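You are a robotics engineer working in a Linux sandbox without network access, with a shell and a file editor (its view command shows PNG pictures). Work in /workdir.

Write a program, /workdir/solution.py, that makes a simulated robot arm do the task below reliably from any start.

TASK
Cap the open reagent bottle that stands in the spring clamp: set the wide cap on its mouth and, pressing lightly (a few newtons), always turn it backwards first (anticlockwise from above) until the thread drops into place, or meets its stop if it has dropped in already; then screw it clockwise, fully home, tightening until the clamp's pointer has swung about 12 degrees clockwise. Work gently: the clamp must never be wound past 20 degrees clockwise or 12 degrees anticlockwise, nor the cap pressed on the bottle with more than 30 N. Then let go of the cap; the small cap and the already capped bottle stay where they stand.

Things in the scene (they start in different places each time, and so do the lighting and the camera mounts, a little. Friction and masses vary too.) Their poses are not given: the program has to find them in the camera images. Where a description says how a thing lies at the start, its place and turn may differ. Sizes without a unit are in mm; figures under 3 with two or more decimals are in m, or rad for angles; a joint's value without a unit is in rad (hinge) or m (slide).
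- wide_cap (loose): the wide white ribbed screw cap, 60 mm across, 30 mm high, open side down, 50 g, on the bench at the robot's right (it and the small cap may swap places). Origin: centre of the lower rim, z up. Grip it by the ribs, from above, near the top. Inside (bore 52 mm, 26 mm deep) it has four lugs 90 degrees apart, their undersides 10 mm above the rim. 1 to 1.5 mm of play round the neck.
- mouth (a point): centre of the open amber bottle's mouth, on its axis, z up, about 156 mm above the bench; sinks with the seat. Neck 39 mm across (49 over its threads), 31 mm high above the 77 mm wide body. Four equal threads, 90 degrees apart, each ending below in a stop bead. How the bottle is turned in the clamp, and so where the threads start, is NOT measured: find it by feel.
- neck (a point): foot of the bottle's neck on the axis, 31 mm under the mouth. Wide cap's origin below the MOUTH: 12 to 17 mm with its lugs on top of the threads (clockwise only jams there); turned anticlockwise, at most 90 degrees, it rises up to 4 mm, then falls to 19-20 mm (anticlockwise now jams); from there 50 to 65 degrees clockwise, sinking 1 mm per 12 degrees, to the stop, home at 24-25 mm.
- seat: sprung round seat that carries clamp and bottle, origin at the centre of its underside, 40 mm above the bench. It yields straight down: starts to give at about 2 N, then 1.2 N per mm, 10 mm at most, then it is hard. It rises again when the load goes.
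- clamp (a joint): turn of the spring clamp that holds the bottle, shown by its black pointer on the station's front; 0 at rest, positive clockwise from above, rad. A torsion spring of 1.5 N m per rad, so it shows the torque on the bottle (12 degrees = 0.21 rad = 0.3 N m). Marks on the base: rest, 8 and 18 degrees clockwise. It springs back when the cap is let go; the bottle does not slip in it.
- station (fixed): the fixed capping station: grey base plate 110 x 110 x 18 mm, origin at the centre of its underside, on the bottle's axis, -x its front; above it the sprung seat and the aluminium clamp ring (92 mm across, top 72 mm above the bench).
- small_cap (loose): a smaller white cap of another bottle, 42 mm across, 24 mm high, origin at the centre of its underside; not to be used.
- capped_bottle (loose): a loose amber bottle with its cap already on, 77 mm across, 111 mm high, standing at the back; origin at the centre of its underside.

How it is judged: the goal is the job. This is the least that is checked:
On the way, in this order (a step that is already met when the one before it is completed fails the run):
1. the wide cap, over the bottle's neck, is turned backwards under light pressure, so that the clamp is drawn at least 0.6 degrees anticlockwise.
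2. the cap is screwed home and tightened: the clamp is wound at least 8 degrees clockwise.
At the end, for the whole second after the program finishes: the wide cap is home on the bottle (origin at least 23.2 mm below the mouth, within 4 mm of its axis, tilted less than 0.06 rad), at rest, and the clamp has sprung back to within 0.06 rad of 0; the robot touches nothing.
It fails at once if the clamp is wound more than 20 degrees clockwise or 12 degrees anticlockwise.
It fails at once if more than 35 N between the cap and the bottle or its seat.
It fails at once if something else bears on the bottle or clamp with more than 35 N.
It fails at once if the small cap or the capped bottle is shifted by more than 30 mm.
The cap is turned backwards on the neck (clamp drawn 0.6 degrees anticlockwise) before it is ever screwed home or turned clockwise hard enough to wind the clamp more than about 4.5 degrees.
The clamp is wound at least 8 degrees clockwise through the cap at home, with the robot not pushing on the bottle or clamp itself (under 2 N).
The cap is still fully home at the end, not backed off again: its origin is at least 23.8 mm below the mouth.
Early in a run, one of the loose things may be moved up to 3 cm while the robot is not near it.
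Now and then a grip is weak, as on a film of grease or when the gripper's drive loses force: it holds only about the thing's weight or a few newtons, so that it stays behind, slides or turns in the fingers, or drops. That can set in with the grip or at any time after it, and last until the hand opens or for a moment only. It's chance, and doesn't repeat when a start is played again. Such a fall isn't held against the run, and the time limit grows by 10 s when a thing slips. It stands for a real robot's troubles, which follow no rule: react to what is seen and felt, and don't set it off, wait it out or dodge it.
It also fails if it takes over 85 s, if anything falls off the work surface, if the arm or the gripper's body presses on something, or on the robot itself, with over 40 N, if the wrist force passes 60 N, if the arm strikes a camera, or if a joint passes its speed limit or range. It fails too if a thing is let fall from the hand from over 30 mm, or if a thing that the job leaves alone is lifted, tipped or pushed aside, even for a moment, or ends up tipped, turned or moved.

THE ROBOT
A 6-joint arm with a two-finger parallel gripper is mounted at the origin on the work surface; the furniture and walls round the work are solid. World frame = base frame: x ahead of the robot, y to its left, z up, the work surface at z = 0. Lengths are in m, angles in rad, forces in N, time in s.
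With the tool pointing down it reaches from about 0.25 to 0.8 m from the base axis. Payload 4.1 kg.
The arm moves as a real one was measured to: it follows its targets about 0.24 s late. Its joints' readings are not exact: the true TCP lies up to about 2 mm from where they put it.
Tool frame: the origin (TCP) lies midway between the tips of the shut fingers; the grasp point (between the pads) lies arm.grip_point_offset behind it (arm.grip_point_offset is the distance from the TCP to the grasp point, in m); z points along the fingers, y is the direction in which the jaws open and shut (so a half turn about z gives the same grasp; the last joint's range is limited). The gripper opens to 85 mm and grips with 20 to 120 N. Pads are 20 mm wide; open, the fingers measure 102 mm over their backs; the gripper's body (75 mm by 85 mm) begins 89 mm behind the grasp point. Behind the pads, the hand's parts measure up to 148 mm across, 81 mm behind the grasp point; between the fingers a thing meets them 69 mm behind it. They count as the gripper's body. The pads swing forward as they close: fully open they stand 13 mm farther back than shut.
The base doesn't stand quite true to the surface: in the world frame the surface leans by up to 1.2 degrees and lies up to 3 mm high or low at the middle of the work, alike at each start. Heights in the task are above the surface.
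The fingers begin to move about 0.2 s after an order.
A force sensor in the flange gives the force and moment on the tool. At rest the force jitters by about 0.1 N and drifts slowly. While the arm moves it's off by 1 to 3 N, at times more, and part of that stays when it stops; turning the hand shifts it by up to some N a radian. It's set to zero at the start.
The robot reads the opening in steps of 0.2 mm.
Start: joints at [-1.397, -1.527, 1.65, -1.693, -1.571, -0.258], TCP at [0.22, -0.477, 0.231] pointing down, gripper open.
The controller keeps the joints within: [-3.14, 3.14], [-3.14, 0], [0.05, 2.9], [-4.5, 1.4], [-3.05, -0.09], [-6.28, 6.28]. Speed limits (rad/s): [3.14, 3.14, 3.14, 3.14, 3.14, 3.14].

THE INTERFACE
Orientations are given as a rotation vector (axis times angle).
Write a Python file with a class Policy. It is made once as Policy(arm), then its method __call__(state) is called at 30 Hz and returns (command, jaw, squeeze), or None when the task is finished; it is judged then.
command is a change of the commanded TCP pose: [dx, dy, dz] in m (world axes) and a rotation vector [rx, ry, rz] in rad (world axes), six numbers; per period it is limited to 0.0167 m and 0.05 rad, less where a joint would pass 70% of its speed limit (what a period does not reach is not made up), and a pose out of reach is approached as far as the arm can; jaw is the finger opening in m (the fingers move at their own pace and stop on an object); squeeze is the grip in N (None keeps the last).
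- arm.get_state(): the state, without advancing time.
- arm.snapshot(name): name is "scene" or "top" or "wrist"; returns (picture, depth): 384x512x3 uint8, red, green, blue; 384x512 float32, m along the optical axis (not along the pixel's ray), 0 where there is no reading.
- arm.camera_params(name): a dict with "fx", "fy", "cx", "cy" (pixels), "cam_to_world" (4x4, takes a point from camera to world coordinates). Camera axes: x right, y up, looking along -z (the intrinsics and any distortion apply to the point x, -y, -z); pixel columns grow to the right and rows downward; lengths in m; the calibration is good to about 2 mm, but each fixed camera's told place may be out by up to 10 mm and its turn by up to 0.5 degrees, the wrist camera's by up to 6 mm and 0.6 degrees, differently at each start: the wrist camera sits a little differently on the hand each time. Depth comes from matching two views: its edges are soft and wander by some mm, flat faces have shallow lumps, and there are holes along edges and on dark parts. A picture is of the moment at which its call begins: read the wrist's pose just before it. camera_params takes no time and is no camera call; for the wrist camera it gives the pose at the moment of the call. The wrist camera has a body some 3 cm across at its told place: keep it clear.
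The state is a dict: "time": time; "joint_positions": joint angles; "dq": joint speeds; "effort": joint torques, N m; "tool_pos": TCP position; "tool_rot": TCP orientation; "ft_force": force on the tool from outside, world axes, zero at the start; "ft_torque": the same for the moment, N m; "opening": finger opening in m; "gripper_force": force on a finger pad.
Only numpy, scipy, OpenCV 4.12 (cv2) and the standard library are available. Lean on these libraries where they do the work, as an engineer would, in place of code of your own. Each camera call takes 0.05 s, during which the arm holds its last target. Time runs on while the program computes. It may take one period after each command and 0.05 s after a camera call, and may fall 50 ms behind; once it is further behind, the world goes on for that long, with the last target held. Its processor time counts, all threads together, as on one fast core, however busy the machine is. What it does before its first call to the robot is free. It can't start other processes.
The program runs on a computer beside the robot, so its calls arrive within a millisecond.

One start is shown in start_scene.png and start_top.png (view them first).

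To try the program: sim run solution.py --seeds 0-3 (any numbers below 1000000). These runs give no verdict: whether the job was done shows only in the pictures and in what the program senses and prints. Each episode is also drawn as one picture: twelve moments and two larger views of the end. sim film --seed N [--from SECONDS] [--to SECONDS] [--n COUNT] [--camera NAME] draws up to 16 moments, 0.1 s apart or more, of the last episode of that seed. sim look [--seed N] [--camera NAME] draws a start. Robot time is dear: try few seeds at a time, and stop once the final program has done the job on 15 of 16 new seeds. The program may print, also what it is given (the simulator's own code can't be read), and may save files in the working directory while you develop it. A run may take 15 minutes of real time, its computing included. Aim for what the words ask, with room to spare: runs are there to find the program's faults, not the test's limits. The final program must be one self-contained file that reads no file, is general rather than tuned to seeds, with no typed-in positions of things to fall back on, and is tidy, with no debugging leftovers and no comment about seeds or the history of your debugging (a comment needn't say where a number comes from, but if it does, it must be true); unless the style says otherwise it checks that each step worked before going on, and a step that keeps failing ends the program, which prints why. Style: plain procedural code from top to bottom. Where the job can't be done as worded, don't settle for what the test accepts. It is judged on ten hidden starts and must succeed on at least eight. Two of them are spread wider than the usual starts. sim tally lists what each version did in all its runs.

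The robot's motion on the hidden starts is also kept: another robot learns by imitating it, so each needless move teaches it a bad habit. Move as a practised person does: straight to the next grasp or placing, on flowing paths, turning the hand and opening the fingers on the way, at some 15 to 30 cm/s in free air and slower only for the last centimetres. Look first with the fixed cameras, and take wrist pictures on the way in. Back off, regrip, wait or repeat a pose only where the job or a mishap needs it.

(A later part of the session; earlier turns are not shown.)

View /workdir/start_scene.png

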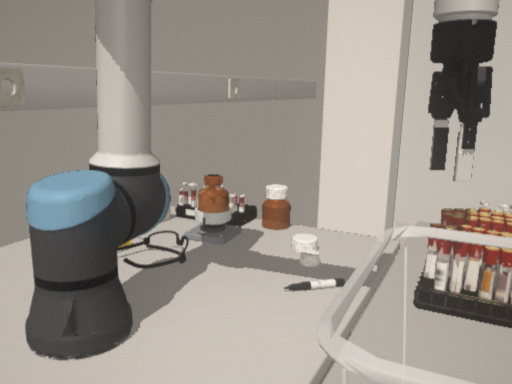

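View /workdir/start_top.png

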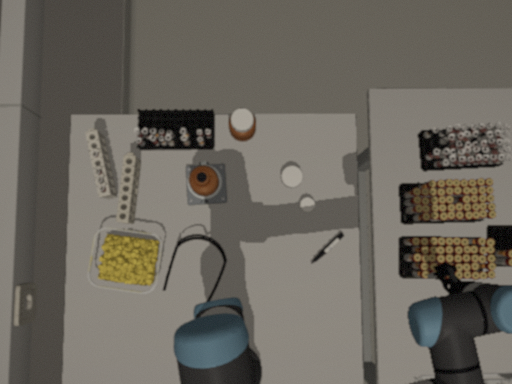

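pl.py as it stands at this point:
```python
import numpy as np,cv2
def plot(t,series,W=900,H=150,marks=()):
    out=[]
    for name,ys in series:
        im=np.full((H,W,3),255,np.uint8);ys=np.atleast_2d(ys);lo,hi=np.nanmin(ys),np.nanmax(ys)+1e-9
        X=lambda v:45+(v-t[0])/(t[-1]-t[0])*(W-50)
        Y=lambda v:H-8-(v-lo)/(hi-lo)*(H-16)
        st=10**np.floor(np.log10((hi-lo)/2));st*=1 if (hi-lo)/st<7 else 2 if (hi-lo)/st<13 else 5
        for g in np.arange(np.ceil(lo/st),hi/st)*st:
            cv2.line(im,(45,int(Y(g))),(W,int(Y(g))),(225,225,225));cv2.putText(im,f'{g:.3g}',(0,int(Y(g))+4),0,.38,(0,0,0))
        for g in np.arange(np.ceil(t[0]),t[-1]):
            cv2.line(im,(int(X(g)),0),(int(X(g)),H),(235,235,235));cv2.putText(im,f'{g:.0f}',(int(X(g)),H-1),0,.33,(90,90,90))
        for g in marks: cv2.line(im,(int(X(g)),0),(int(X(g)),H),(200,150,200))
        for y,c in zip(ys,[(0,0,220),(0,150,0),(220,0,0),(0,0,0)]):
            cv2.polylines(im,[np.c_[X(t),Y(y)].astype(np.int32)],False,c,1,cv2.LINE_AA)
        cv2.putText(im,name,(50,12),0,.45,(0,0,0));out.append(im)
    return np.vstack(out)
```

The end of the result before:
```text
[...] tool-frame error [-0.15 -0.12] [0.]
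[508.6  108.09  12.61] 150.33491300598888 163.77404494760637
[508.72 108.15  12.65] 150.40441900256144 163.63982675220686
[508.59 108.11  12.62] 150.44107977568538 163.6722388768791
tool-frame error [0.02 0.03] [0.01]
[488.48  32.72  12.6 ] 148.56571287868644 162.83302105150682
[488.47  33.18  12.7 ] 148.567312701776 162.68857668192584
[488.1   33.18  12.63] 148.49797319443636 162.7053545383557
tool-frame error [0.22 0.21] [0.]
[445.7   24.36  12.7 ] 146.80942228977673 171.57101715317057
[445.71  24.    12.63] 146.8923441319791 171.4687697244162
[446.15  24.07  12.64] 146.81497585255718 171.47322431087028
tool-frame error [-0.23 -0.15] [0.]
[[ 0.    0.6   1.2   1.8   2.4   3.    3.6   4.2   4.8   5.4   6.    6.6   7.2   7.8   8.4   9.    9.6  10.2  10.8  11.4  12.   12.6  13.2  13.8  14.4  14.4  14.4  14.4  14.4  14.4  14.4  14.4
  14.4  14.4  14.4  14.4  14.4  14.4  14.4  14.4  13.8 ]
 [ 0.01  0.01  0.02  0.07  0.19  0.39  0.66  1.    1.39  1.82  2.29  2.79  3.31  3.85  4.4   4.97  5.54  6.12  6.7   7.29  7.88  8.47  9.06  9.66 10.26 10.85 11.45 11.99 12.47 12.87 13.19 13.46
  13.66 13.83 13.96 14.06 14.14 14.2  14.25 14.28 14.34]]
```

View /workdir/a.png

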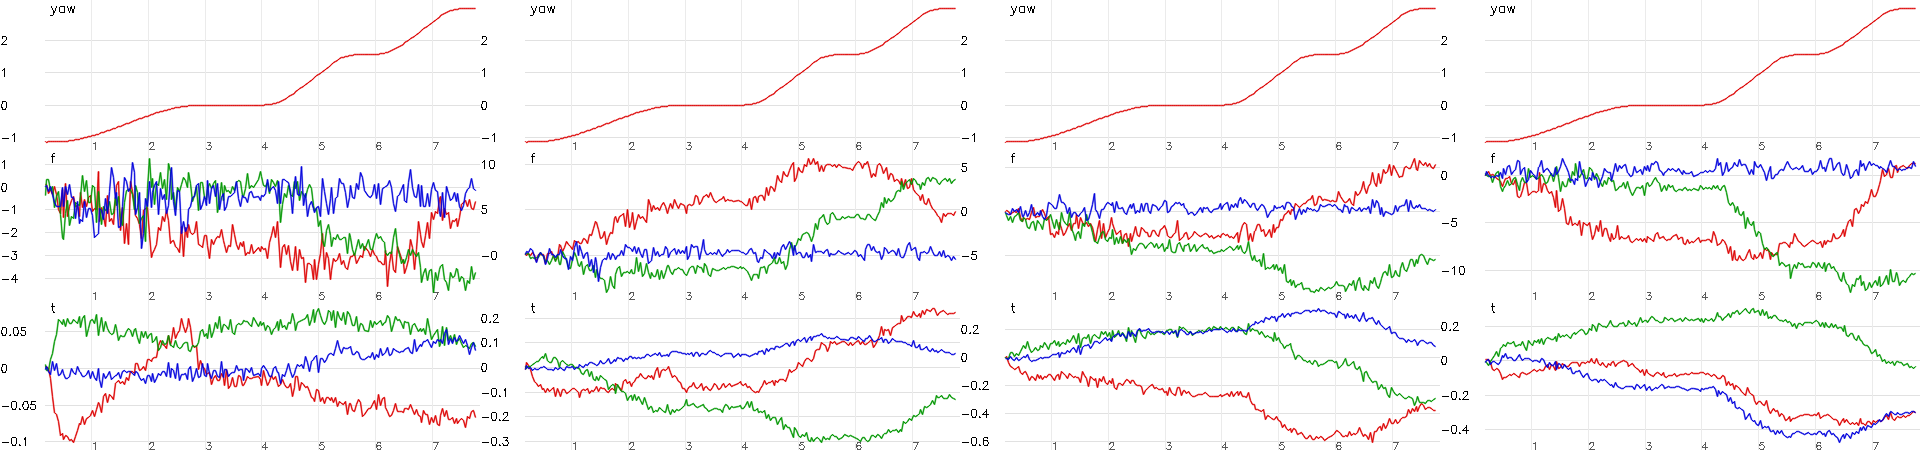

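```bash
cd /workdir; cat > v7.py <<'E'
import pickle,numpy as np
np.set_printoptions(precision=3,suppress=True,linewidth=200)
for k in range(4):
    L=pickle.load(open(f'ex2/{k}.pkl','rb'))[0];y=np.unwrap(L[:,8]);tz=L[:,14]
    A=np.c_[np.cos(y),np.sin(y),y*0+1]
    for top in (.3,.8,4):
        m=y<top;c=np.linalg.lstsq(A[m],tz[m],rcond=None)[0];r=tz-A@c
        print(k,top,c,np.array([r[abs(y-a)<.2].mean() for a in np.arange(-1,3.1,.5)]),r[m].std().round(3))
for k in range(3):
    L=pickle.load(open(f'ex/{k}.pkl','rb'))[0];y=np.unwrap(L[:,8]);tz=L[:,14]
    A=np.c_[np.cos(y),np.sin(y),y*0+1];m=L[:,-1]<=1;c=np.linalg.lstsq(A[m],tz[m],rcond=None)[0];r=tz-A@c
    print(k,c,r[L[:,-1]==4].mean().round(3),r[-30:].mean().round(3),y[m][-1].round(2),y[-1].round(2))
E
python3 v7.py
```

```text
0 0.3 [-0.026  0.016  0.02 ] [-0.001  0.001  0.    -0.003 -0.007 -0.013 -0.019 -0.015 -0.012] 0.006
0 0.8 [-0.02   0.012  0.014] [-0.     0.     0.001 -0.    -0.001 -0.004 -0.008 -0.003  0.   ] 0.006
0 4 [-0.019  0.01   0.013] [-0.001 -0.     0.001  0.001  0.001 -0.001 -0.005  0.001  0.003] 0.007
1 0.3 [0.017 0.056 0.038] [-0.001  0.001 -0.     0.006  0.015  0.026  0.029  0.036  0.034] 0.006
1 0.8 [0.007 0.062 0.049] [-0.001  0.002 -0.001  0.002  0.005  0.01   0.009  0.014  0.013] 0.006
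1 4 [0.001 0.065 0.055] [-0.001  0.003 -0.001 -0.     0.     0.001 -0.002  0.001  0.   ] 0.007
2 0.3 [0.111 0.15  0.071] [ 0.    -0.003  0.001  0.014  0.036  0.093  0.108  0.118  0.117] 0.015
2 0.8 [0.083 0.166 0.1  ] [-0.001 -0.     0.     0.002  0.009  0.049  0.053  0.057  0.057] 0.015
2 4 [0.055 0.18  0.127] [-0.002  0.003  0.001 -0.008 -0.015  0.008  0.001 -0.002 -0.001] 0.016
3 0.3 [ 0.061 -0.225 -0.218] [ 0.001 -0.     0.    -0.007  0.002  0.018  0.011  0.023  0.016] 0.013
3 0.8 [ 0.068 -0.229 -0.225] [ 0.001 -0.001  0.001 -0.004  0.01   0.03   0.026  0.039  0.031] 0.013
3 4 [ 0.051 -0.22  -0.209] [ 0.001  0.002  0.001 -0.01  -0.005  0.005 -0.006  0.004 -0.003] 0.013
0 [-0.001  0.103  0.09 ] 0.0 0.006 0.92 2.76
1 [0.062 0.098 0.06 ] -0.011 0.001 1.24 0.81
2 [-0.043  0.008  0.029] -0.007 0.005 1.34 0.06
```

```bash
cd /workdir; cat > solution.py <<'E'
"""Cap the reagent bottle that stands in the spring clamp.

The job is one procedure, job(), written as a generator: every tick() hands one command to the
arm. All positions are in the bench frame (the world frame, turned so that z is square to the
bench). A pose is [x, y, z, yaw]: the hand points down and yaw is the heading of its x axis, the
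side on which the wrist camera sits. "Depth" is how far the cap's rim is below the bottle's mouth.
"""
from types import SimpleNamespace

import cv2
import numpy as np
from scipy.interpolate import BPoly
from scipy.optimize import least_squares
from scipy.spatial.transform import Rotation

DEG = np.pi / 180
UP = np.array([0.0, 0.0, 1.0])

# The things
CAP_RADIUS = 0.0297         # mean over the ribs
CAP_HEIGHT = 0.030
MOUTH_HEIGHT = 0.156
ON_THREADS = 0.0112         # least depth with the cap properly over the neck
DROPPED = 0.0180            # least depth once the thread has dropped into place
HOME = 0.0236               # least depth that is accepted as home
SEAT_PRELOAD = 2.0          # N
SEAT_RATE = 1200.0          # N/m
CLAMP_RATE = 1.5            # N m/rad

# The hand
PAD_HALF_WIDTH = 0.010
OPEN_TIP_Z = -0.017         # where the depth picture shows the open fingers to end, tool frame
WRIST_LEVER = 0.24          # force sensor to the held cap
GRIP_DEPTH = 0.021          # TCP below the cap's top
JAW_READY = 0.076
JAW_SHUT = 0.046
JAW_EMPTY = 0.050           # any narrower, and there is no cap between the pads
SQUEEZE = 45.0
# Half sizes in x and y, and the underside's height above the TCP: fingers, links, knuckles, body.
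HAND_BOXES = ((0.012, 0.049, 0.0), (0.020, 0.060, 0.045), (0.020, 0.074, 0.070),
              (0.038, 0.043, 0.100))

# The work
SPEED = 0.20                # m/s, mean over a move in free air
TURN_SPEED = 0.75           # rad/s, likewise
LOWER_SPEED = 0.030         # m/s, over the neck
BACK_PRESS = 5.0            # N
SCREW_PRESS = 3.5           # N
TIGHT_TORQUE = CLAMP_RATE * 12 * DEG
VIEW_ANGLE = 50 * DEG       # the mouth is in view if carried towards it within this of the yaw
TRIES = 5


class GiveUp(Exception):
    """A step keeps failing."""


# ---------------------------------------------------------------- the arm

def hand_rotation(yaw):
    return Rotation.from_euler("xz", [np.pi, yaw])


def wrap(angle):
    return (angle + np.pi) % (2 * np.pi) - np.pi


def limit(vector, length):
    return vector * min(1.0, length / (np.linalg.norm(vector) + 1e-12))


def sense(bot, state):
    """Take in a state: the hand's pose and the load on it, in the bench frame."""
    bot.dt = min(state["time"] - bot.time, 0.1)
    bot.time = state["time"]
    bot.axes = bot.bench.T @ Rotation.from_rotvec(state["tool_rot"]).as_matrix()
    yaw = np.arctan2(bot.axes[1, 0], bot.axes[0, 0])
    bot.pose = np.r_[state["tool_pos"] @ bot.bench, bot.pose[3] + wrap(yaw - bot.pose[3])]
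    load = np.r_[state["ft_force"] @ bot.bench, state["ft_torque"] @ bot.bench]
    bot.load = bot.load + 0.6 * (load - bot.load)
    bot.opening = state["opening"]


def tick(bot, pose):
    """Command the hand towards a pose for one period."""
    step = limit(pose[:3] - bot.target[:3], 0.016)
    turn = limit((hand_rotation(pose[3]) * bot.target_rotation.inv()).as_rotvec(), 0.048)
    bot.target = np.r_[bot.target[:3] + step, pose[3]]
    bot.target_rotation = Rotation.from_rotvec(turn) * bot.target_rotation
    sense(bot, (yield np.r_[bot.bench @ step, bot.bench @ turn], bot.jaw, SQUEEZE))


def wait(bot, seconds):
    end = bot.time + seconds
    while bot.time < end:
        yield from tick(bot, bot.target)


def curve(bot, knots, goal, end_speed=0.0):
    """Poses, one per period, along a Bezier curve from the present target to the goal.

    The goal may be changed in place on the way: the curve is then eased over to it.
    """
    start, planned = bot.target.copy(), goal.copy()
    points = BPoly(np.array([start[:3], *knots, goal[:3]])[:, None], [0, 1])(np.linspace(0, 1, 200))
    arc = np.r_[0, np.cumsum(np.linalg.norm(np.diff(points, axis=0), axis=1))] + 1e-9
    duration = max(arc[-1] / SPEED, abs(goal[3] - start[3]) / TURN_SPEED, 2.4 * np.sqrt(arc[-1]))
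    shift, phase = np.zeros(4), 0.0
    while phase < 1 or np.abs(goal - planned - shift).max() > 3e-4:
        phase = min(phase + bot.dt / duration, 1.0)
        along = phase ** 2 * ((3 - 2 * phase) * arc[-1] - (1 - phase) * end_speed * duration)
        turned = min(phase / 0.85, 1.0)
        yaw = start[3] + (planned[3] - start[3]) * turned ** 2 * (3 - 2 * turned)
        rest = 0.3 * (goal - planned - shift)
        shift += np.r_[limit(rest[:3], 0.004), np.clip(rest[3], -0.03, 0.03)]
        yield np.r_[[np.interp(along, arc, axis) for axis in points.T], yaw] + shift


def move(bot, goal, knots=()):
    for pose in curve(bot, knots, goal):
        yield from tick(bot, pose)


def close_hand(bot):
    """Shut the fingers smoothly; True if the cap is between them."""
    while bot.jaw > JAW_SHUT:
        bot.jaw = max(bot.jaw - 0.09 * bot.dt, JAW_SHUT)
        yield from tick(bot, bot.target)
    yield from wait(bot, 0.15)
    return JAW_EMPTY < bot.opening < 0.064


def open_hand(bot):
    """Ease the grip off, so that a wound clamp slips back instead of snapping, and open."""
    bot.jaw = bot.opening
    while bot.jaw < JAW_READY:
        bot.jaw = min(bot.jaw + (0.02 if bot.jaw < 0.062 else 0.15) * bot.dt, JAW_READY)
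        yield from tick(bot, bot.target)
    end = bot.time + 0.6
    while bot.opening < 0.064 and bot.time < end:
        yield from tick(bot, bot.target)


def torque_bias(bot, yaw):
    """The sensor's false torque about z, which follows the sine and cosine of the yaw."""
    return bot.bias @ [np.cos(yaw), np.sin(yaw)]


def learn_torque_bias(bot):
    """Fit that bias to what was read while the hand turned in free air."""
    yaw, torque = np.array(bot.free_torques).T
    terms = np.c_[np.cos(yaw), np.sin(yaw)]
    terms -= terms.mean(axis=0)
    bot.bias = np.linalg.solve(terms.T @ terms + 0.02 * np.eye(2), terms.T @ torque)


# ---------------------------------------------------------------- seeing

def look(bot, name):
    """A picture with a bench-frame point for each pixel (NaN where there is no depth)."""
    state, lens = bot.arm.get_state(), bot.arm.camera_params(name)
    rgb, depth = bot.arm.snapshot(name)
    axes = bot.bench.T @ Rotation.from_rotvec(state["tool_rot"]).as_matrix()
    camera = bot.bench.T @ np.asarray(lens["cam_to_world"])[:3]
    if name == "wrist":
        camera[:, 3] += axes @ bot.camera_shift
    right = (np.arange(depth.shape[1], dtype=np.float32) - lens["cx"]) / lens["fx"]
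    up = (lens["cy"] - np.arange(depth.shape[0], dtype=np.float32)[:, None]) / lens["fy"]
    depth = np.where(depth > 0, depth, np.nan)
    xyz = cv2.transform(np.dstack([right * depth, up * depth, -depth]).astype(np.float32), camera)
    return SimpleNamespace(rgb=rgb, xyz=xyz, camera=camera, lens=lens, axes=axes,
                           tcp=state["tool_pos"] @ bot.bench)


def pixels(view, points):
    local = (points - view.camera[:, 3]) @ view.camera[:, :3]
    column = view.lens["cx"] - view.lens["fx"] * local[..., 0] / local[..., 2]
    row = view.lens["cy"] + view.lens["fy"] * local[..., 1] / local[..., 2]
    return column.astype(np.float32), row.astype(np.float32)


def within(xyz, centre, radius):
    """Which points lie within a radius of the upright axis through centre."""
    return (xyz[..., 0] - centre[0]) ** 2 + (xyz[..., 1] - centre[1]) ** 2 < radius ** 2


def fit_plane(points, tolerances):
    """z = a x + b y + c, leaving out the points beyond each tolerance in turn."""
    terms = np.c_[points[:, :2], np.ones(len(points))]
    plane = np.array([0.0, 0.0, np.median(points[:, 2])])
    for tolerance in tolerances:
        keep = np.abs(terms @ plane - points[:, 2]) < tolerance
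        plane = np.linalg.lstsq(terms[keep], points[keep, 2], rcond=None)[0]
    return plane


def fit_circle(xy, centre, radius):
    """Centre of the circle of known radius through the points, and how many lie on it."""
    fit = least_squares(lambda c: np.linalg.norm(xy - c, axis=1) - radius, centre,
                        loss="cauchy", f_scale=5e-4, x_scale=1e-3, max_nfev=15)
    return fit.x, np.sum(np.abs(fit.fun) < 1e-3)


def bench_plane(view):
    points = view.xyz[::3, ::3].reshape(-1, 3)
    ahead = (points[:, 0] > np.abs(points[:, 1])) & within(points, (0, 0), 0.8)
    return fit_plane(points[ahead & (np.abs(points[:, 2]) < 0.03)], (0.015, 0.008, 0.004, 0.003))


def heights(view):
    """Each pixel's height above the bench as this same picture shows it."""
    z = view.xyz[::4, ::4, 2]
    low = z[np.abs(z) < 0.025]
    return view.xyz[..., 2] - (np.median(low) if low.size else 0.0)


def is_amber(rgb):
    return rgb[..., 0] > 1.4 * rgb[..., 2] + 5


def blobs(mask, least):
    """The masks of the connected patches of at least so many pixels."""
    count, labels, stats, _ = cv2.connectedComponentsWithStats(mask.astype(np.uint8))
    return [labels == i for i in range(1, count) if stats[i, cv2.CC_STAT_AREA] >= least]


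def find_camera_shift(view):
    """How far the wrist camera sits from its told place, judged by the open pads it sees."""
    local = (view.xyz - view.tcp) @ view.axes
    pads = (np.abs(local[..., 0]) < 0.03) & (np.abs(local[..., 2] + 0.0275) < 0.0325)
    points = local[cv2.erode(pads.astype(np.uint8), np.ones((3, 3))) > 0]
    if len(points) < 200:
        raise GiveUp("the wrist camera does not show the fingers")
    tip = np.percentile(points[:, 2], 99)
    points = points[np.abs(points[:, 2] - tip + 0.0175) < 0.0125]
    side = np.percentile(points[:, 0], 85)
    inner = points[points[:, 0] < side - 0.006, 1]
    middle = (np.median(inner[inner > 0]) + np.median(inner[inner < 0])) / 2
    return np.array([PAD_HALF_WIDTH - side, -middle, OPEN_TIP_Z - tip])


def find_bottle(view):
    """The open bottle's mouth, roughly: the top of the tall amber thing standing on the bench."""
    height = heights(view)
    tall = np.abs(height - MOUTH_HEIGHT) < 0.02
    found = []
    for blob in blobs(tall & within(view.xyz, (0, 0), 0.85), 60):
        points = view.xyz[blob]
        centre = np.median(points, axis=0)
        if within(points, centre, 0.04).mean() > 0.9:
            found.append((is_amber(view.rgb[blob]).sum(), centre[0], centre[1]))
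    if not found or max(found)[0] < 30:
        raise GiveUp("the open bottle is not in sight")
    return np.r_[max(found)[1:], MOUTH_HEIGHT + np.nanmedian((view.xyz[..., 2] - height)[::8, ::8])]


def find_mouth(view, guess):
    """The mouth's centre, from the rim of its dark opening in a wrist picture, or None."""
    near = within(view.xyz, guess, 0.045) & (np.abs(view.xyz[..., 2] - guess[2]) < 0.018)
    points = view.xyz[near & is_amber(view.rgb)]
    if len(points) < 100:
        return None
    points = points[points[:, 2] > np.percentile(points[:, 2], 90) - 0.0015]
    centre, top = np.mean(points[:, :2], axis=0, dtype=float), np.median(points[:, 2])
    face = view.xyz[near & within(view.xyz, centre, 0.014)][:, 2]
    top = np.median(face) if len(face) > 20 else top
    redness = view.rgb[..., 0].astype(np.float32) - view.rgb[..., 2]
    angles = np.arange(60) * 6 * DEG
    spokes, radii = np.c_[np.cos(angles), np.sin(angles)], np.arange(0.006, 0.019, 0.00025)
    for _ in range(2):
        grid = centre + spokes[:, None] * radii[:, None]
        grid = np.dstack([grid, np.full(grid.shape[:2], top)])
        profile = cv2.remap(redness, *pixels(view, grid), cv2.INTER_LINEAR)
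        rise = np.maximum(np.diff(profile, axis=1), 0) ** 2
        clear = profile[:, -8:].mean(axis=1) - profile[:, :4].mean(axis=1) > 12
        if clear.sum() < 30:
            return None
        edge = (rise[clear] @ (radii[1:] + radii[:-1]) / 2) / rise[clear].sum(axis=1)
        centre, support = fit_circle(centre + spokes[clear] * edge[:, None], centre, 0.013)
    return np.r_[centre, top] if support >= 45 else None


def find_loose_cap(view, guess=None):
    """The centre of the wide cap's top where it stands on the bench, or None."""
    height = heights(view)
    region = within(view.xyz, (0, 0), 0.85) if guess is None else within(view.xyz, guess, 0.10)
    found = []
    for blob in blobs(region & (np.abs(height - CAP_HEIGHT) < 0.009), 150):
        points, colour = view.xyz[blob], np.median(view.rgb[blob], axis=0)
        outline = cv2.convexHull(points[:, :2] * 1000)
        centre, radius = cv2.minEnclosingCircle(outline)
        centre, radius = np.array(centre) / 1000, radius / 1000
        middle = within(points, centre, 0.018)
        area_radius = np.sqrt(cv2.contourArea(outline) / np.pi) / 1000
        if (area_radius > 0.025 and radius < 0.037 and middle.mean() > 0.2
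                and colour.min() > 0.7 * colour.max()):
            top = np.median(points[middle, 2])
            found.append((abs(np.median(height[blob][middle]) - CAP_HEIGHT), *centre, top))
    return np.array(min(found)[1:]) if found else None


def find_cap_at_hand(view):
    """The centre of the cap's top where it is between the fingers, and its tilt; or None."""
    points = view.xyz[within(view.xyz, view.tcp, 0.045)]
    points = (points - view.tcp) @ view.axes
    points = points[np.abs(points[:, 2]) < 0.07]
    face = points[within(points, (0, 0), 0.018)]
    if len(face) < 250:
        return None
    plane = fit_plane(face, (0.006, 0.002))
    below = points[:, 2] - points[:, :2] @ plane[:2] - plane[2]
    ribs = (np.abs(below - 0.015) < 0.010) & (points[:, 0] > 0.015) & (np.abs(points[:, 1]) < 0.024)
    if ribs.sum() < 40:
        return None
    centre, support = fit_circle(points[ribs, :2], np.zeros(2), CAP_RADIUS)
    if support < 30:
        return None
    top = np.r_[centre, centre @ plane[:2] + plane[2]]
    return SimpleNamespace(top=view.tcp + view.axes @ top, in_hand=top, tilt=np.hypot(*plane[:2]))


def obstacles(view, cap):
    """What stands round the cap, without the cap itself and the hand."""
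    points = view.xyz[::2, ::2][heights(view)[::2, ::2] > 0.012]
    points = points[within(points, cap, 0.16) & ~within(points, cap, 0.038)]
    hand = within(points, view.tcp, 0.09) & (points[:, 2] > view.tcp[2] - 0.005)
    return points[~hand & (points[:, 2] < 0.18)]


def choose_yaw(points, cap, wanted):
    """The yaw nearest to the wanted one at which the hand has room to take the cap."""
    yaws = wanted + np.arange(-90, 91, 10) * DEG
    offset = points[::1 + len(points) // 1500] - (cap - GRIP_DEPTH * UP)
    cos, sin = np.cos(yaws)[:, None], np.sin(yaws)[:, None]
    x = np.abs(offset[:, 0] * cos + offset[:, 1] * sin)
    y = np.abs(offset[:, 1] * cos - offset[:, 0] * sin)
    room = np.full(len(yaws), 0.018)
    for half_x, half_y, underside in HAND_BOXES:
        gap = np.maximum(np.maximum(x - half_x, y - half_y), underside - offset[:, 2])
        room = np.minimum(room, gap.min(axis=1, initial=1.0))
    return yaws[np.argmax(room - 0.003 * np.abs(yaws - wanted))]


# ---------------------------------------------------------------- fetching the cap

def survey(bot, state):
    """Find the bench's lean and the wrist camera's place; return a view from above."""
    top = look(bot, "top")
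    slope = (bench_plane(top) + bench_plane(look(bot, "scene")))[:2] / 2
    bot.bench = Rotation.align_vectors([np.r_[-slope, 1]], [UP])[0].as_matrix()
    top.xyz, top.tcp = cv2.transform(top.xyz, bot.bench.T), top.tcp @ bot.bench
    bot.camera_shift = find_camera_shift(look(bot, "wrist"))
    sense(bot, state)
    bot.target, bot.target_rotation = bot.pose.copy(), Rotation.from_matrix(bot.axes)
    return top


def bearing(start, end):
    """The heading from start to end, kept within the range that suits the last joint."""
    return wrap(np.arctan2(end[1] - start[1], end[0] - start[0]) - 60 * DEG) + 60 * DEG


def pick_up(bot, view, cap, mouth):
    """Swing down on the cap, correcting by wrist pictures on the way, and grip it."""
    across = np.linalg.norm(cap[:2] - bot.target[:2])
    yaw = bearing(cap, mouth) - VIEW_ANGLE if across > 0.3 else bot.target[3]
    around = obstacles(view, cap)
    goal = np.r_[cap - GRIP_DEPTH * UP, choose_yaw(around, cap, yaw)]
    height = max(bot.target[2], min(0.06 + 4 * across, mouth[2] + 0.05))
    knots = [np.r_[cap[:2], share * height] for share in (1.0, 1.0, 0.4)]
    looks, seen = [0.27, 0.17, 0.09], False
    bot.jaw = JAW_READY
    for pose in curve(bot, knots, goal):
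        yield from tick(bot, pose)
        bot.free_torques.append((bot.pose[3], bot.load[5]))
        distance = np.linalg.norm(bot.pose[:3] - goal[:3])
        if looks and distance < looks[0]:
            looks = [mark for mark in looks if mark < distance]
            view = look(bot, "wrist")
            found = find_loose_cap(view, cap)
            if found is not None:
                cap, goal[:3] = found, found - GRIP_DEPTH * UP
                if not seen and looks:
                    goal[3] = choose_yaw(np.r_[around, obstacles(view, cap)], cap, goal[3])
                seen = True
            elif not seen and len(looks) < 2:
                print("the cap is not where it was seen")
                return False
    yield from wait(bot, 0.05)
    return (yield from close_hand(bot))


def pose_over(mouth, in_hand, yaw, depth):
    """The pose that puts the held cap on the bottle's axis at a depth."""
    top = mouth + (CAP_HEIGHT - depth) * UP
    return np.r_[top - hand_rotation(yaw).apply(in_hand), yaw]


def carry(bot, mouth):
    """Carry the cap in one arc to just over the mouth, which is measured (in place) on the way.

    Returns where the cap's top is in the hand, or None if it has been lost.
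    """
    heading = bearing(bot.target, mouth)
    yaw = heading + np.clip(wrap(bot.target[3] - heading), -VIEW_ANGLE, VIEW_ANGLE)
    in_hand = np.array([0.0, 0.0, -GRIP_DEPTH])
    goal = pose_over(mouth, in_hand, yaw, -0.008)
    knots = [np.r_[bot.target[:2], mouth[2] + 0.05], goal[:3] + 0.06 * UP]
    looks, seen = [0.16, 0.10, 0.068], False
    for pose in curve(bot, knots, goal, LOWER_SPEED):
        yield from tick(bot, pose)
        if bot.opening < JAW_EMPTY:
            print("the cap has slipped out of the fingers")
            return None
        across = np.linalg.norm(bot.pose[:2] - mouth[:2])
        if looks and across < looks[0] and bot.pose[2] > 0.09:
            looks = [mark for mark in looks if mark < across]
            view = look(bot, "wrist")
            found, held = find_mouth(view, mouth), find_cap_at_hand(view)
            if found is not None:
                mouth[:], seen = found, True
            if held is not None:
                in_hand = held.in_hand
            goal[:] = pose_over(mouth, in_hand, yaw, -0.008)
    if not seen:
        yield from sight_mouth(bot, mouth, in_hand)
    return in_hand


def sight_mouth(bot, mouth, in_hand):
    """Draw the held cap back until the mouth shows, measure it, and come over it again."""
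    over = pose_over(mouth, in_hand, bot.target[3], -0.030)
    back = over - 0.06 * np.array([np.cos(over[3]), np.sin(over[3]), 0, 0])
    yield from move(bot, back, [np.r_[bot.target[:2], over[2]]])
    yield from wait(bot, 0.25)
    found = find_mouth(look(bot, "wrist"), mouth)
    if found is None:
        raise GiveUp("the wrist camera cannot find the bottle's mouth")
    mouth[:] = found
    goal = pose_over(mouth, in_hand, over[3], -0.008)
    yield from move(bot, goal, [goal[:3] + 0.025 * UP])


def find_cap_again(bot, parked):
    """Look for a lost cap: under the hand, from above, and then with the arm out of the way."""
    bot.jaw = JAW_READY
    yield from move(bot, np.r_[bot.target[:2], max(bot.target[2], 0.09), bot.target[3]])
    yield from wait(bot, 0.4)
    for camera, draw_back in (("wrist", False), ("top", False), ("top", True)):
        if draw_back:
            yield from move(bot, parked, [np.r_[bot.target[:2], parked[2] + 0.05]])
            yield from wait(bot, 0.2)
        view = look(bot, camera)
        cap = find_loose_cap(view)
        if cap is not None:
            return view, cap
    raise GiveUp("the wide cap is nowhere to be seen standing on its rim")


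# ---------------------------------------------------------------- working on the neck

def zero_load(bot, mouth, in_hand):
    """Begin a spell of work on the neck, taking the present load as none."""
    zero = bot.load.copy()
    zero[5] -= torque_bias(bot, bot.pose[3])
    return SimpleNamespace(mouth=mouth, in_hand=in_hand, zero=zero, give=np.zeros(3),
                           push=0.0, torque=0.0, depth=0.0, reach=0.0)


def feel(bot, neck):
    """Update the push on the cap, the clockwise torque on the bottle and the cap's depth."""
    neck.push = bot.load[2] - neck.zero[2]
    neck.torque = bot.load[5] - neck.zero[5] - torque_bias(bot, bot.pose[3])
    neck.reach = neck.mouth[2] + CAP_HEIGHT - (bot.pose[2] - neck.in_hand[2])
    neck.depth = neck.reach - max(neck.push - SEAT_PRELOAD, 0) / SEAT_RATE


def press(bot, neck, force, deepest, yaw):
    """One period of turning about the bottle's axis with a set push, yielding to side loads."""
    feel(bot, neck)
    moment = bot.load[3:5] - neck.zero[3:5]
    side = np.array([-moment[1], moment[0], 0]) / WRIST_LEVER
    neck.give = limit(neck.give + 4e-4 * bot.dt * (side - limit(side, 1.2)), 0.003)
    free = np.clip(1.5 - neck.push / 1.3, 0, 1)
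    ahead = (force - max(neck.push, SEAT_PRELOAD)) / SEAT_RATE + 0.002 * free
    pose = pose_over(neck.mouth + neck.give, neck.in_hand, yaw, min(neck.reach + ahead, deepest))
    pose[2] = bot.target[2] + np.clip(0.5 * (pose[2] - bot.target[2]), -0.0015, 0.0015)
    yield from tick(bot, pose)
    feel(bot, neck)


def lower(bot, mouth, in_hand):
    """Lower the cap over the neck, zeroing the sensor just before it can touch."""
    depth, loads, neck = -0.008, [], None
    while depth < ON_THREADS + 0.003:
        depth += LOWER_SPEED * bot.dt
        yield from tick(bot, pose_over(mouth, in_hand, bot.target[3], depth))
        if depth < 0.006:
            loads.append(bot.load)
            neck = zero_load(bot, mouth, in_hand)
            neck.zero += np.mean(loads[-6:], axis=0) - bot.load
        else:
            feel(bot, neck)
            if neck.push > BACK_PRESS:
                break
    return neck


def settle(bot, neck):
    """Press until the cap bears on the bottle; False if it never does."""
    end, bearing_for = bot.time + 2.0, 0
    while bearing_for < 4 and bot.time < end:
        yield from press(bot, neck, BACK_PRESS, 0.0235, bot.target[3])
        bearing_for = bearing_for + 1 if neck.push > 3.0 else 0
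    return bearing_for >= 4


def turn_back(bot, neck):
    """Turn anticlockwise, pressing lightly, until the thread has dropped in and meets its stop."""
    start, dropped_at, end = bot.pose[3], None, bot.time + 12
    while bot.time < end and bot.pose[3] - start < 115 * DEG:
        if neck.depth < DROPPED:
            dropped_at = None
        elif dropped_at is None:
            dropped_at = bot.pose[3]
        if dropped_at is None:
            most_torque, speed = 0.24, 30 * DEG * np.clip(neck.push - 2.0, 0, 1)
        else:
            most_torque, speed = 0.17, 25 * DEG
            if neck.torque < -0.10:
                return True
            if bot.pose[3] - dropped_at > 30 * DEG:
                break
        yaw = min(bot.target[3] + speed * bot.dt,
                  bot.pose[3] + (most_torque + neck.torque) / CLAMP_RATE)
        yield from press(bot, neck, BACK_PRESS, 0.0235, yaw)
    print("no thread stop felt while turning back")
    return False


def screw_home(bot, neck):
    """Turn clockwise until the clamp is wound 12 degrees; False if the cap turns in the fingers.

    The target is never further ahead of the hand than the turn that would bring the torque to
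    the wanted one, so the arm's lag cannot overwind the clamp.
    """
    start, end, peak, loaded_at, tight_for = bot.pose[3], bot.time + 8, 0.0, None, 0
    while bot.time < end and start - bot.pose[3] < 105 * DEG:
        ahead = (TIGHT_TORQUE + 0.01 - neck.torque) / CLAMP_RATE
        yaw = max(bot.target[3] - 40 * DEG * bot.dt, bot.pose[3] - ahead)
        yield from press(bot, neck, SCREW_PRESS, 0.028, yaw)
        tight_for = tight_for + 1 if neck.torque > TIGHT_TORQUE - 0.02 else 0
        if tight_for >= 4:
            return True
        peak = max(peak, neck.torque)
        if loaded_at is None and neck.torque > 0.15:
            loaded_at = bot.pose[3]
        if loaded_at is not None and (loaded_at - bot.pose[3] > 18 * DEG or neck.torque < peak - 0.1):
            break
    print("the cap does not tighten: it turns in the fingers")
    return False


def cap_on_bottle(bot, mouth):
    """The let-go cap as the wrist camera sees it, with its depth; None if it is not there."""
    cap = find_cap_at_hand(look(bot, "wrist"))
    if cap is not None:
        cap.depth = mouth[2] + CAP_HEIGHT - cap.top[2]
    return cap


def regrip(bot, mouth, cap, yaw):
    """Take the cap afresh where it sits on the bottle."""
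    yield from move(bot, np.r_[cap.top - GRIP_DEPTH * UP, yaw])
    yield from wait(bot, 0.3)
    neck = zero_load(bot, mouth, np.array([0.0, 0.0, -GRIP_DEPTH]))
    yield from close_hand(bot)
    held = find_cap_at_hand(look(bot, "wrist"))
    if held is not None:
        neck.in_hand = held.in_hand
    feel(bot, neck)
    return neck


def set_on(bot, mouth, in_hand):
    """Set the cap over the neck, sighting again if it catches. None if it has been lost."""
    for _ in range(3):
        neck = yield from lower(bot, mouth, in_hand)
        neck.bearing = yield from settle(bot, neck)
        if bot.opening < JAW_EMPTY:
            return None
        if neck.depth > ON_THREADS - 0.001:
            return neck
        print("the cap has caught on the neck")
        held = find_cap_at_hand(look(bot, "wrist"))
        in_hand = in_hand if held is None else held.in_hand
        yield from sight_mouth(bot, mouth, in_hand)
    raise GiveUp("the cap will not go over the neck")


# ---------------------------------------------------------------- the job

def job(bot, state):
    view = survey(bot, state)
    parked = bot.target.copy()
    mouth = find_bottle(view)
    cap = find_loose_cap(view)
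    if cap is None:
        raise GiveUp("the wide cap is not in sight")

    # Fetch the cap and set it on the bottle.
    for _ in range(TRIES):
        if (yield from pick_up(bot, view, cap, mouth)):
            learn_torque_bias(bot)
            in_hand = yield from carry(bot, mouth)
            if in_hand is not None:
                neck = yield from set_on(bot, mouth, in_hand)
                if neck is not None:
                    break
        view, cap = yield from find_cap_again(bot, parked)
    else:
        raise GiveUp("the cap could not be brought to the bottle")

    # Turn it back, screw it home and let go; grip afresh whenever it has slipped.
    work_yaw, threaded = bot.target[3], False
    for _ in range(TRIES):
        if not threaded and neck.bearing:
            threaded = yield from turn_back(bot, neck)
        tight = threaded and (yield from screw_home(bot, neck))
        yield from open_hand(bot)
        seated = cap_on_bottle(bot, mouth)
        if seated is None:
            raise GiveUp("the cap is no longer on the bottle")
        if tight and seated.depth > HOME:
            break
        print(f"the cap is {seated.depth * 1000:.1f} mm down and not yet tight: gripping afresh")
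        threaded = threaded and seated.depth > DROPPED
        neck = yield from regrip(bot, mouth, seated, work_yaw)
        neck.bearing = threaded or (yield from settle(bot, neck))
    else:
        raise GiveUp("the cap could not be screwed home")

    yield from move(bot, bot.target + [0, 0, 0.06, 0])
    print(f"done: the cap is {seated.depth * 1000:.1f} mm down, tightened to "
          f"{neck.torque / CLAMP_RATE / DEG:.1f} degrees")


class Policy:
    def __init__(self, arm):
        self.bot = SimpleNamespace(
            arm=arm, bench=np.eye(3), camera_shift=np.zeros(3), time=-1 / 30, pose=np.zeros(4),
            load=np.zeros(6), jaw=0.085, free_torques=[], bias=np.zeros(2))
        self.steps = None

    def __call__(self, state):
        try:
            if self.steps is None:
                self.steps = job(self.bot, state)
                return next(self.steps)
            return self.steps.send(state)
        except GiveUp as reason:
            print(f"giving up: {reason}")
        except StopIteration:
            pass
        return None
E
cat > devtail.py <<'E'

# ---- development harness
import pickle, os, sys, time as _t
LOG=[];PICS=[];EV=[];NECK=[None];CPU=[]
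_tick=tick;_look=look;_feel=feel
def feel(bot,neck):
    _feel(bot,neck);NECK[0]=neck
def tick(bot,pose):
    f=sys._getframe(1);names=[]
    while f and f.f_code.co_name!='job': names.append(f.f_code.co_name);f=f.f_back
    ph='/'.join(n for n in names[::-1] if n!='press')
    if not EV or EV[-1][1]!=ph: EV.append((bot.time,ph))
    HOOK(bot,ph)
    yield from _tick(bot,pose)
    n=NECK[0]
    LOG.append(np.r_[bot.time,bot.target,bot.pose,bot.load,bot.opening,([n.push,n.torque,n.depth,n.reach,*n.give[:2]] if n else [np.nan]*6),bot.load[5]-torque_bias(bot,bot.pose[3])])
def HOOK(bot,ph): pass
def look(bot,name):
    v=_look(bot,name);PICS.append((bot.time,name,dict(vars(v))));return v
def _wrap(n):
    g=globals()[n]
    def w(*a):
        t=_t.perf_counter();r=g(*a);CPU.append((round(PICS[-1][0],2),n,round((_t.perf_counter()-t)*1e3),np.round(r*1e3,1).tolist() if isinstance(r,np.ndarray) else (np.round(r.in_hand*1e3,1).tolist(),round(r.tilt/DEG,1)) if isinstance(r,SimpleNamespace) else r));return r
    globals()[n]=w
for _n in('find_mouth','find_cap_at_hand','find_loose_cap','find_bottle','choose_yaw'):_wrap(_n)
_P=Policy
class Policy(_P):
    def __call__(s,st):
        r=_P.__call__(s,st)
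        if r is None:
            os.makedirs('log',exist_ok=True);k=len(os.listdir('log'));print('log',k)
            pickle.dump((np.array(LOG),PICS,EV,CPU),open(f'log/{k}.pkl','wb'))
        return r
E
cat > off.py <<'E'
import pickle,numpy as np,time,solution as S
from types import SimpleNamespace as N
np.set_printoptions(precision=4,suppress=True)
for k in range(12):
    d=pickle.load(open(f'data/s{k}.pkl','rb'))
    arm=N(get_state=lambda:d['state'],camera_params=lambda n:d[n][1],snapshot=lambda n:d[n][0])
    b=S.Policy(arm).bot;t=time.time();v=S.survey(b,d['state']);m=S.find_bottle(v);c=S.find_loose_cap(v);y=S.choose_yaw(S.obstacles(v,c),c,S.bearing(c,m)-S.VIEW_ANGLE)
    print(k,b.camera_shift,m,c,round((y-S.bearing(c,m))/S.DEG),round(time.time()-t,3))
E
python3 off.py
cat > rep.py <<'E'
from pl import *;import pickle,sys
o=[]
for k in sys.argv[1:]:
    L,P,EV,CPU=pickle.load(open(f'log/{k}.pkl','rb'));print('==',k,' '.join(f'{t:.1f}:{p}' for t,p in EV))
    for c in CPU: print('  ',*c)
    M=L[np.isfinite(L[:,16])]
    if len(M)<5: continue
    t=M[:,0]
    o.append(plot(t,[(f'{k} depth,reach',M[:,18:20].T*1e3),('yaw',np.degrees(M[:,[4,8]].T)),('push',M[:,16]),('clamp deg',np.degrees(np.array([M[:,17],M[:,22]-M[0,22]+M[0,17]])/1.5)),('side',(M[:,12:14]-M[0,12:14]).T/.24),('give',M[:,20:22].T*1e3),('open',M[:,15]*1e3)],W=1920//max(3,len(sys.argv)-1),H=150,marks=[e[0] for e in EV]))
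cv2.imwrite('a.png',np.hstack(o))
E
cat solution.py devtail.py > dev.py
```

```text
0 [ 0.0028 -0.0023  0.0015] [0.4284 0.0534 0.1526] [ 0.4382 -0.1013  0.024 ] -50 0.111
1 [-0.0005 -0.0006  0.0023] [0.5023 0.1262 0.1478] [ 0.449  -0.1136  0.0234] -50 0.101
2 [ 0.004  -0.0014  0.    ] [0.4281 0.1097 0.1518] [ 0.6151 -0.2643  0.0252] -50 0.061
3 [0.002  0.0034 0.0012] [0.4247 0.0857 0.1443] [ 0.5206 -0.1714  0.016 ] -50 0.084
4 [-0.0017 -0.0006 -0.0032] [0.5012 0.1113 0.1438] [ 0.4426 -0.1418  0.0178] -50 0.059
5 [-0.0043 -0.002  -0.0013] [0.4866 0.0338 0.1444] [ 0.4935 -0.0866  0.0174] -40 0.071
6 [-0.     -0.0024  0.0035] [0.443  0.0214 0.1536] [ 0.5159 -0.2526  0.0298] -50 0.055
7 [-0.0001  0.0009  0.0022] [0.4979 0.1144 0.1433] [ 0.6147 -0.1202  0.0159] -50 0.065
8 [0.0015 0.0014 0.0017] [0.4572 0.1946 0.1576] [ 0.4924 -0.2533  0.0277] -50 0.052
9 [ 0.003   0.0031 -0.0023] [0.4585 0.0583 0.1469] [ 0.5498 -0.1447  0.0191] -50 0.077
10 [-0.0004 -0.0031  0.0017] [ 0.444  -0.0609  0.1473] [ 0.6531 -0.2111  0.0207] -50 0.058
11 [ 0.0046 -0.0024 -0.0013] [0.4336 0.0698 0.1467] [ 0.5556 -0.2895  0.019 ] -50 0.066
```

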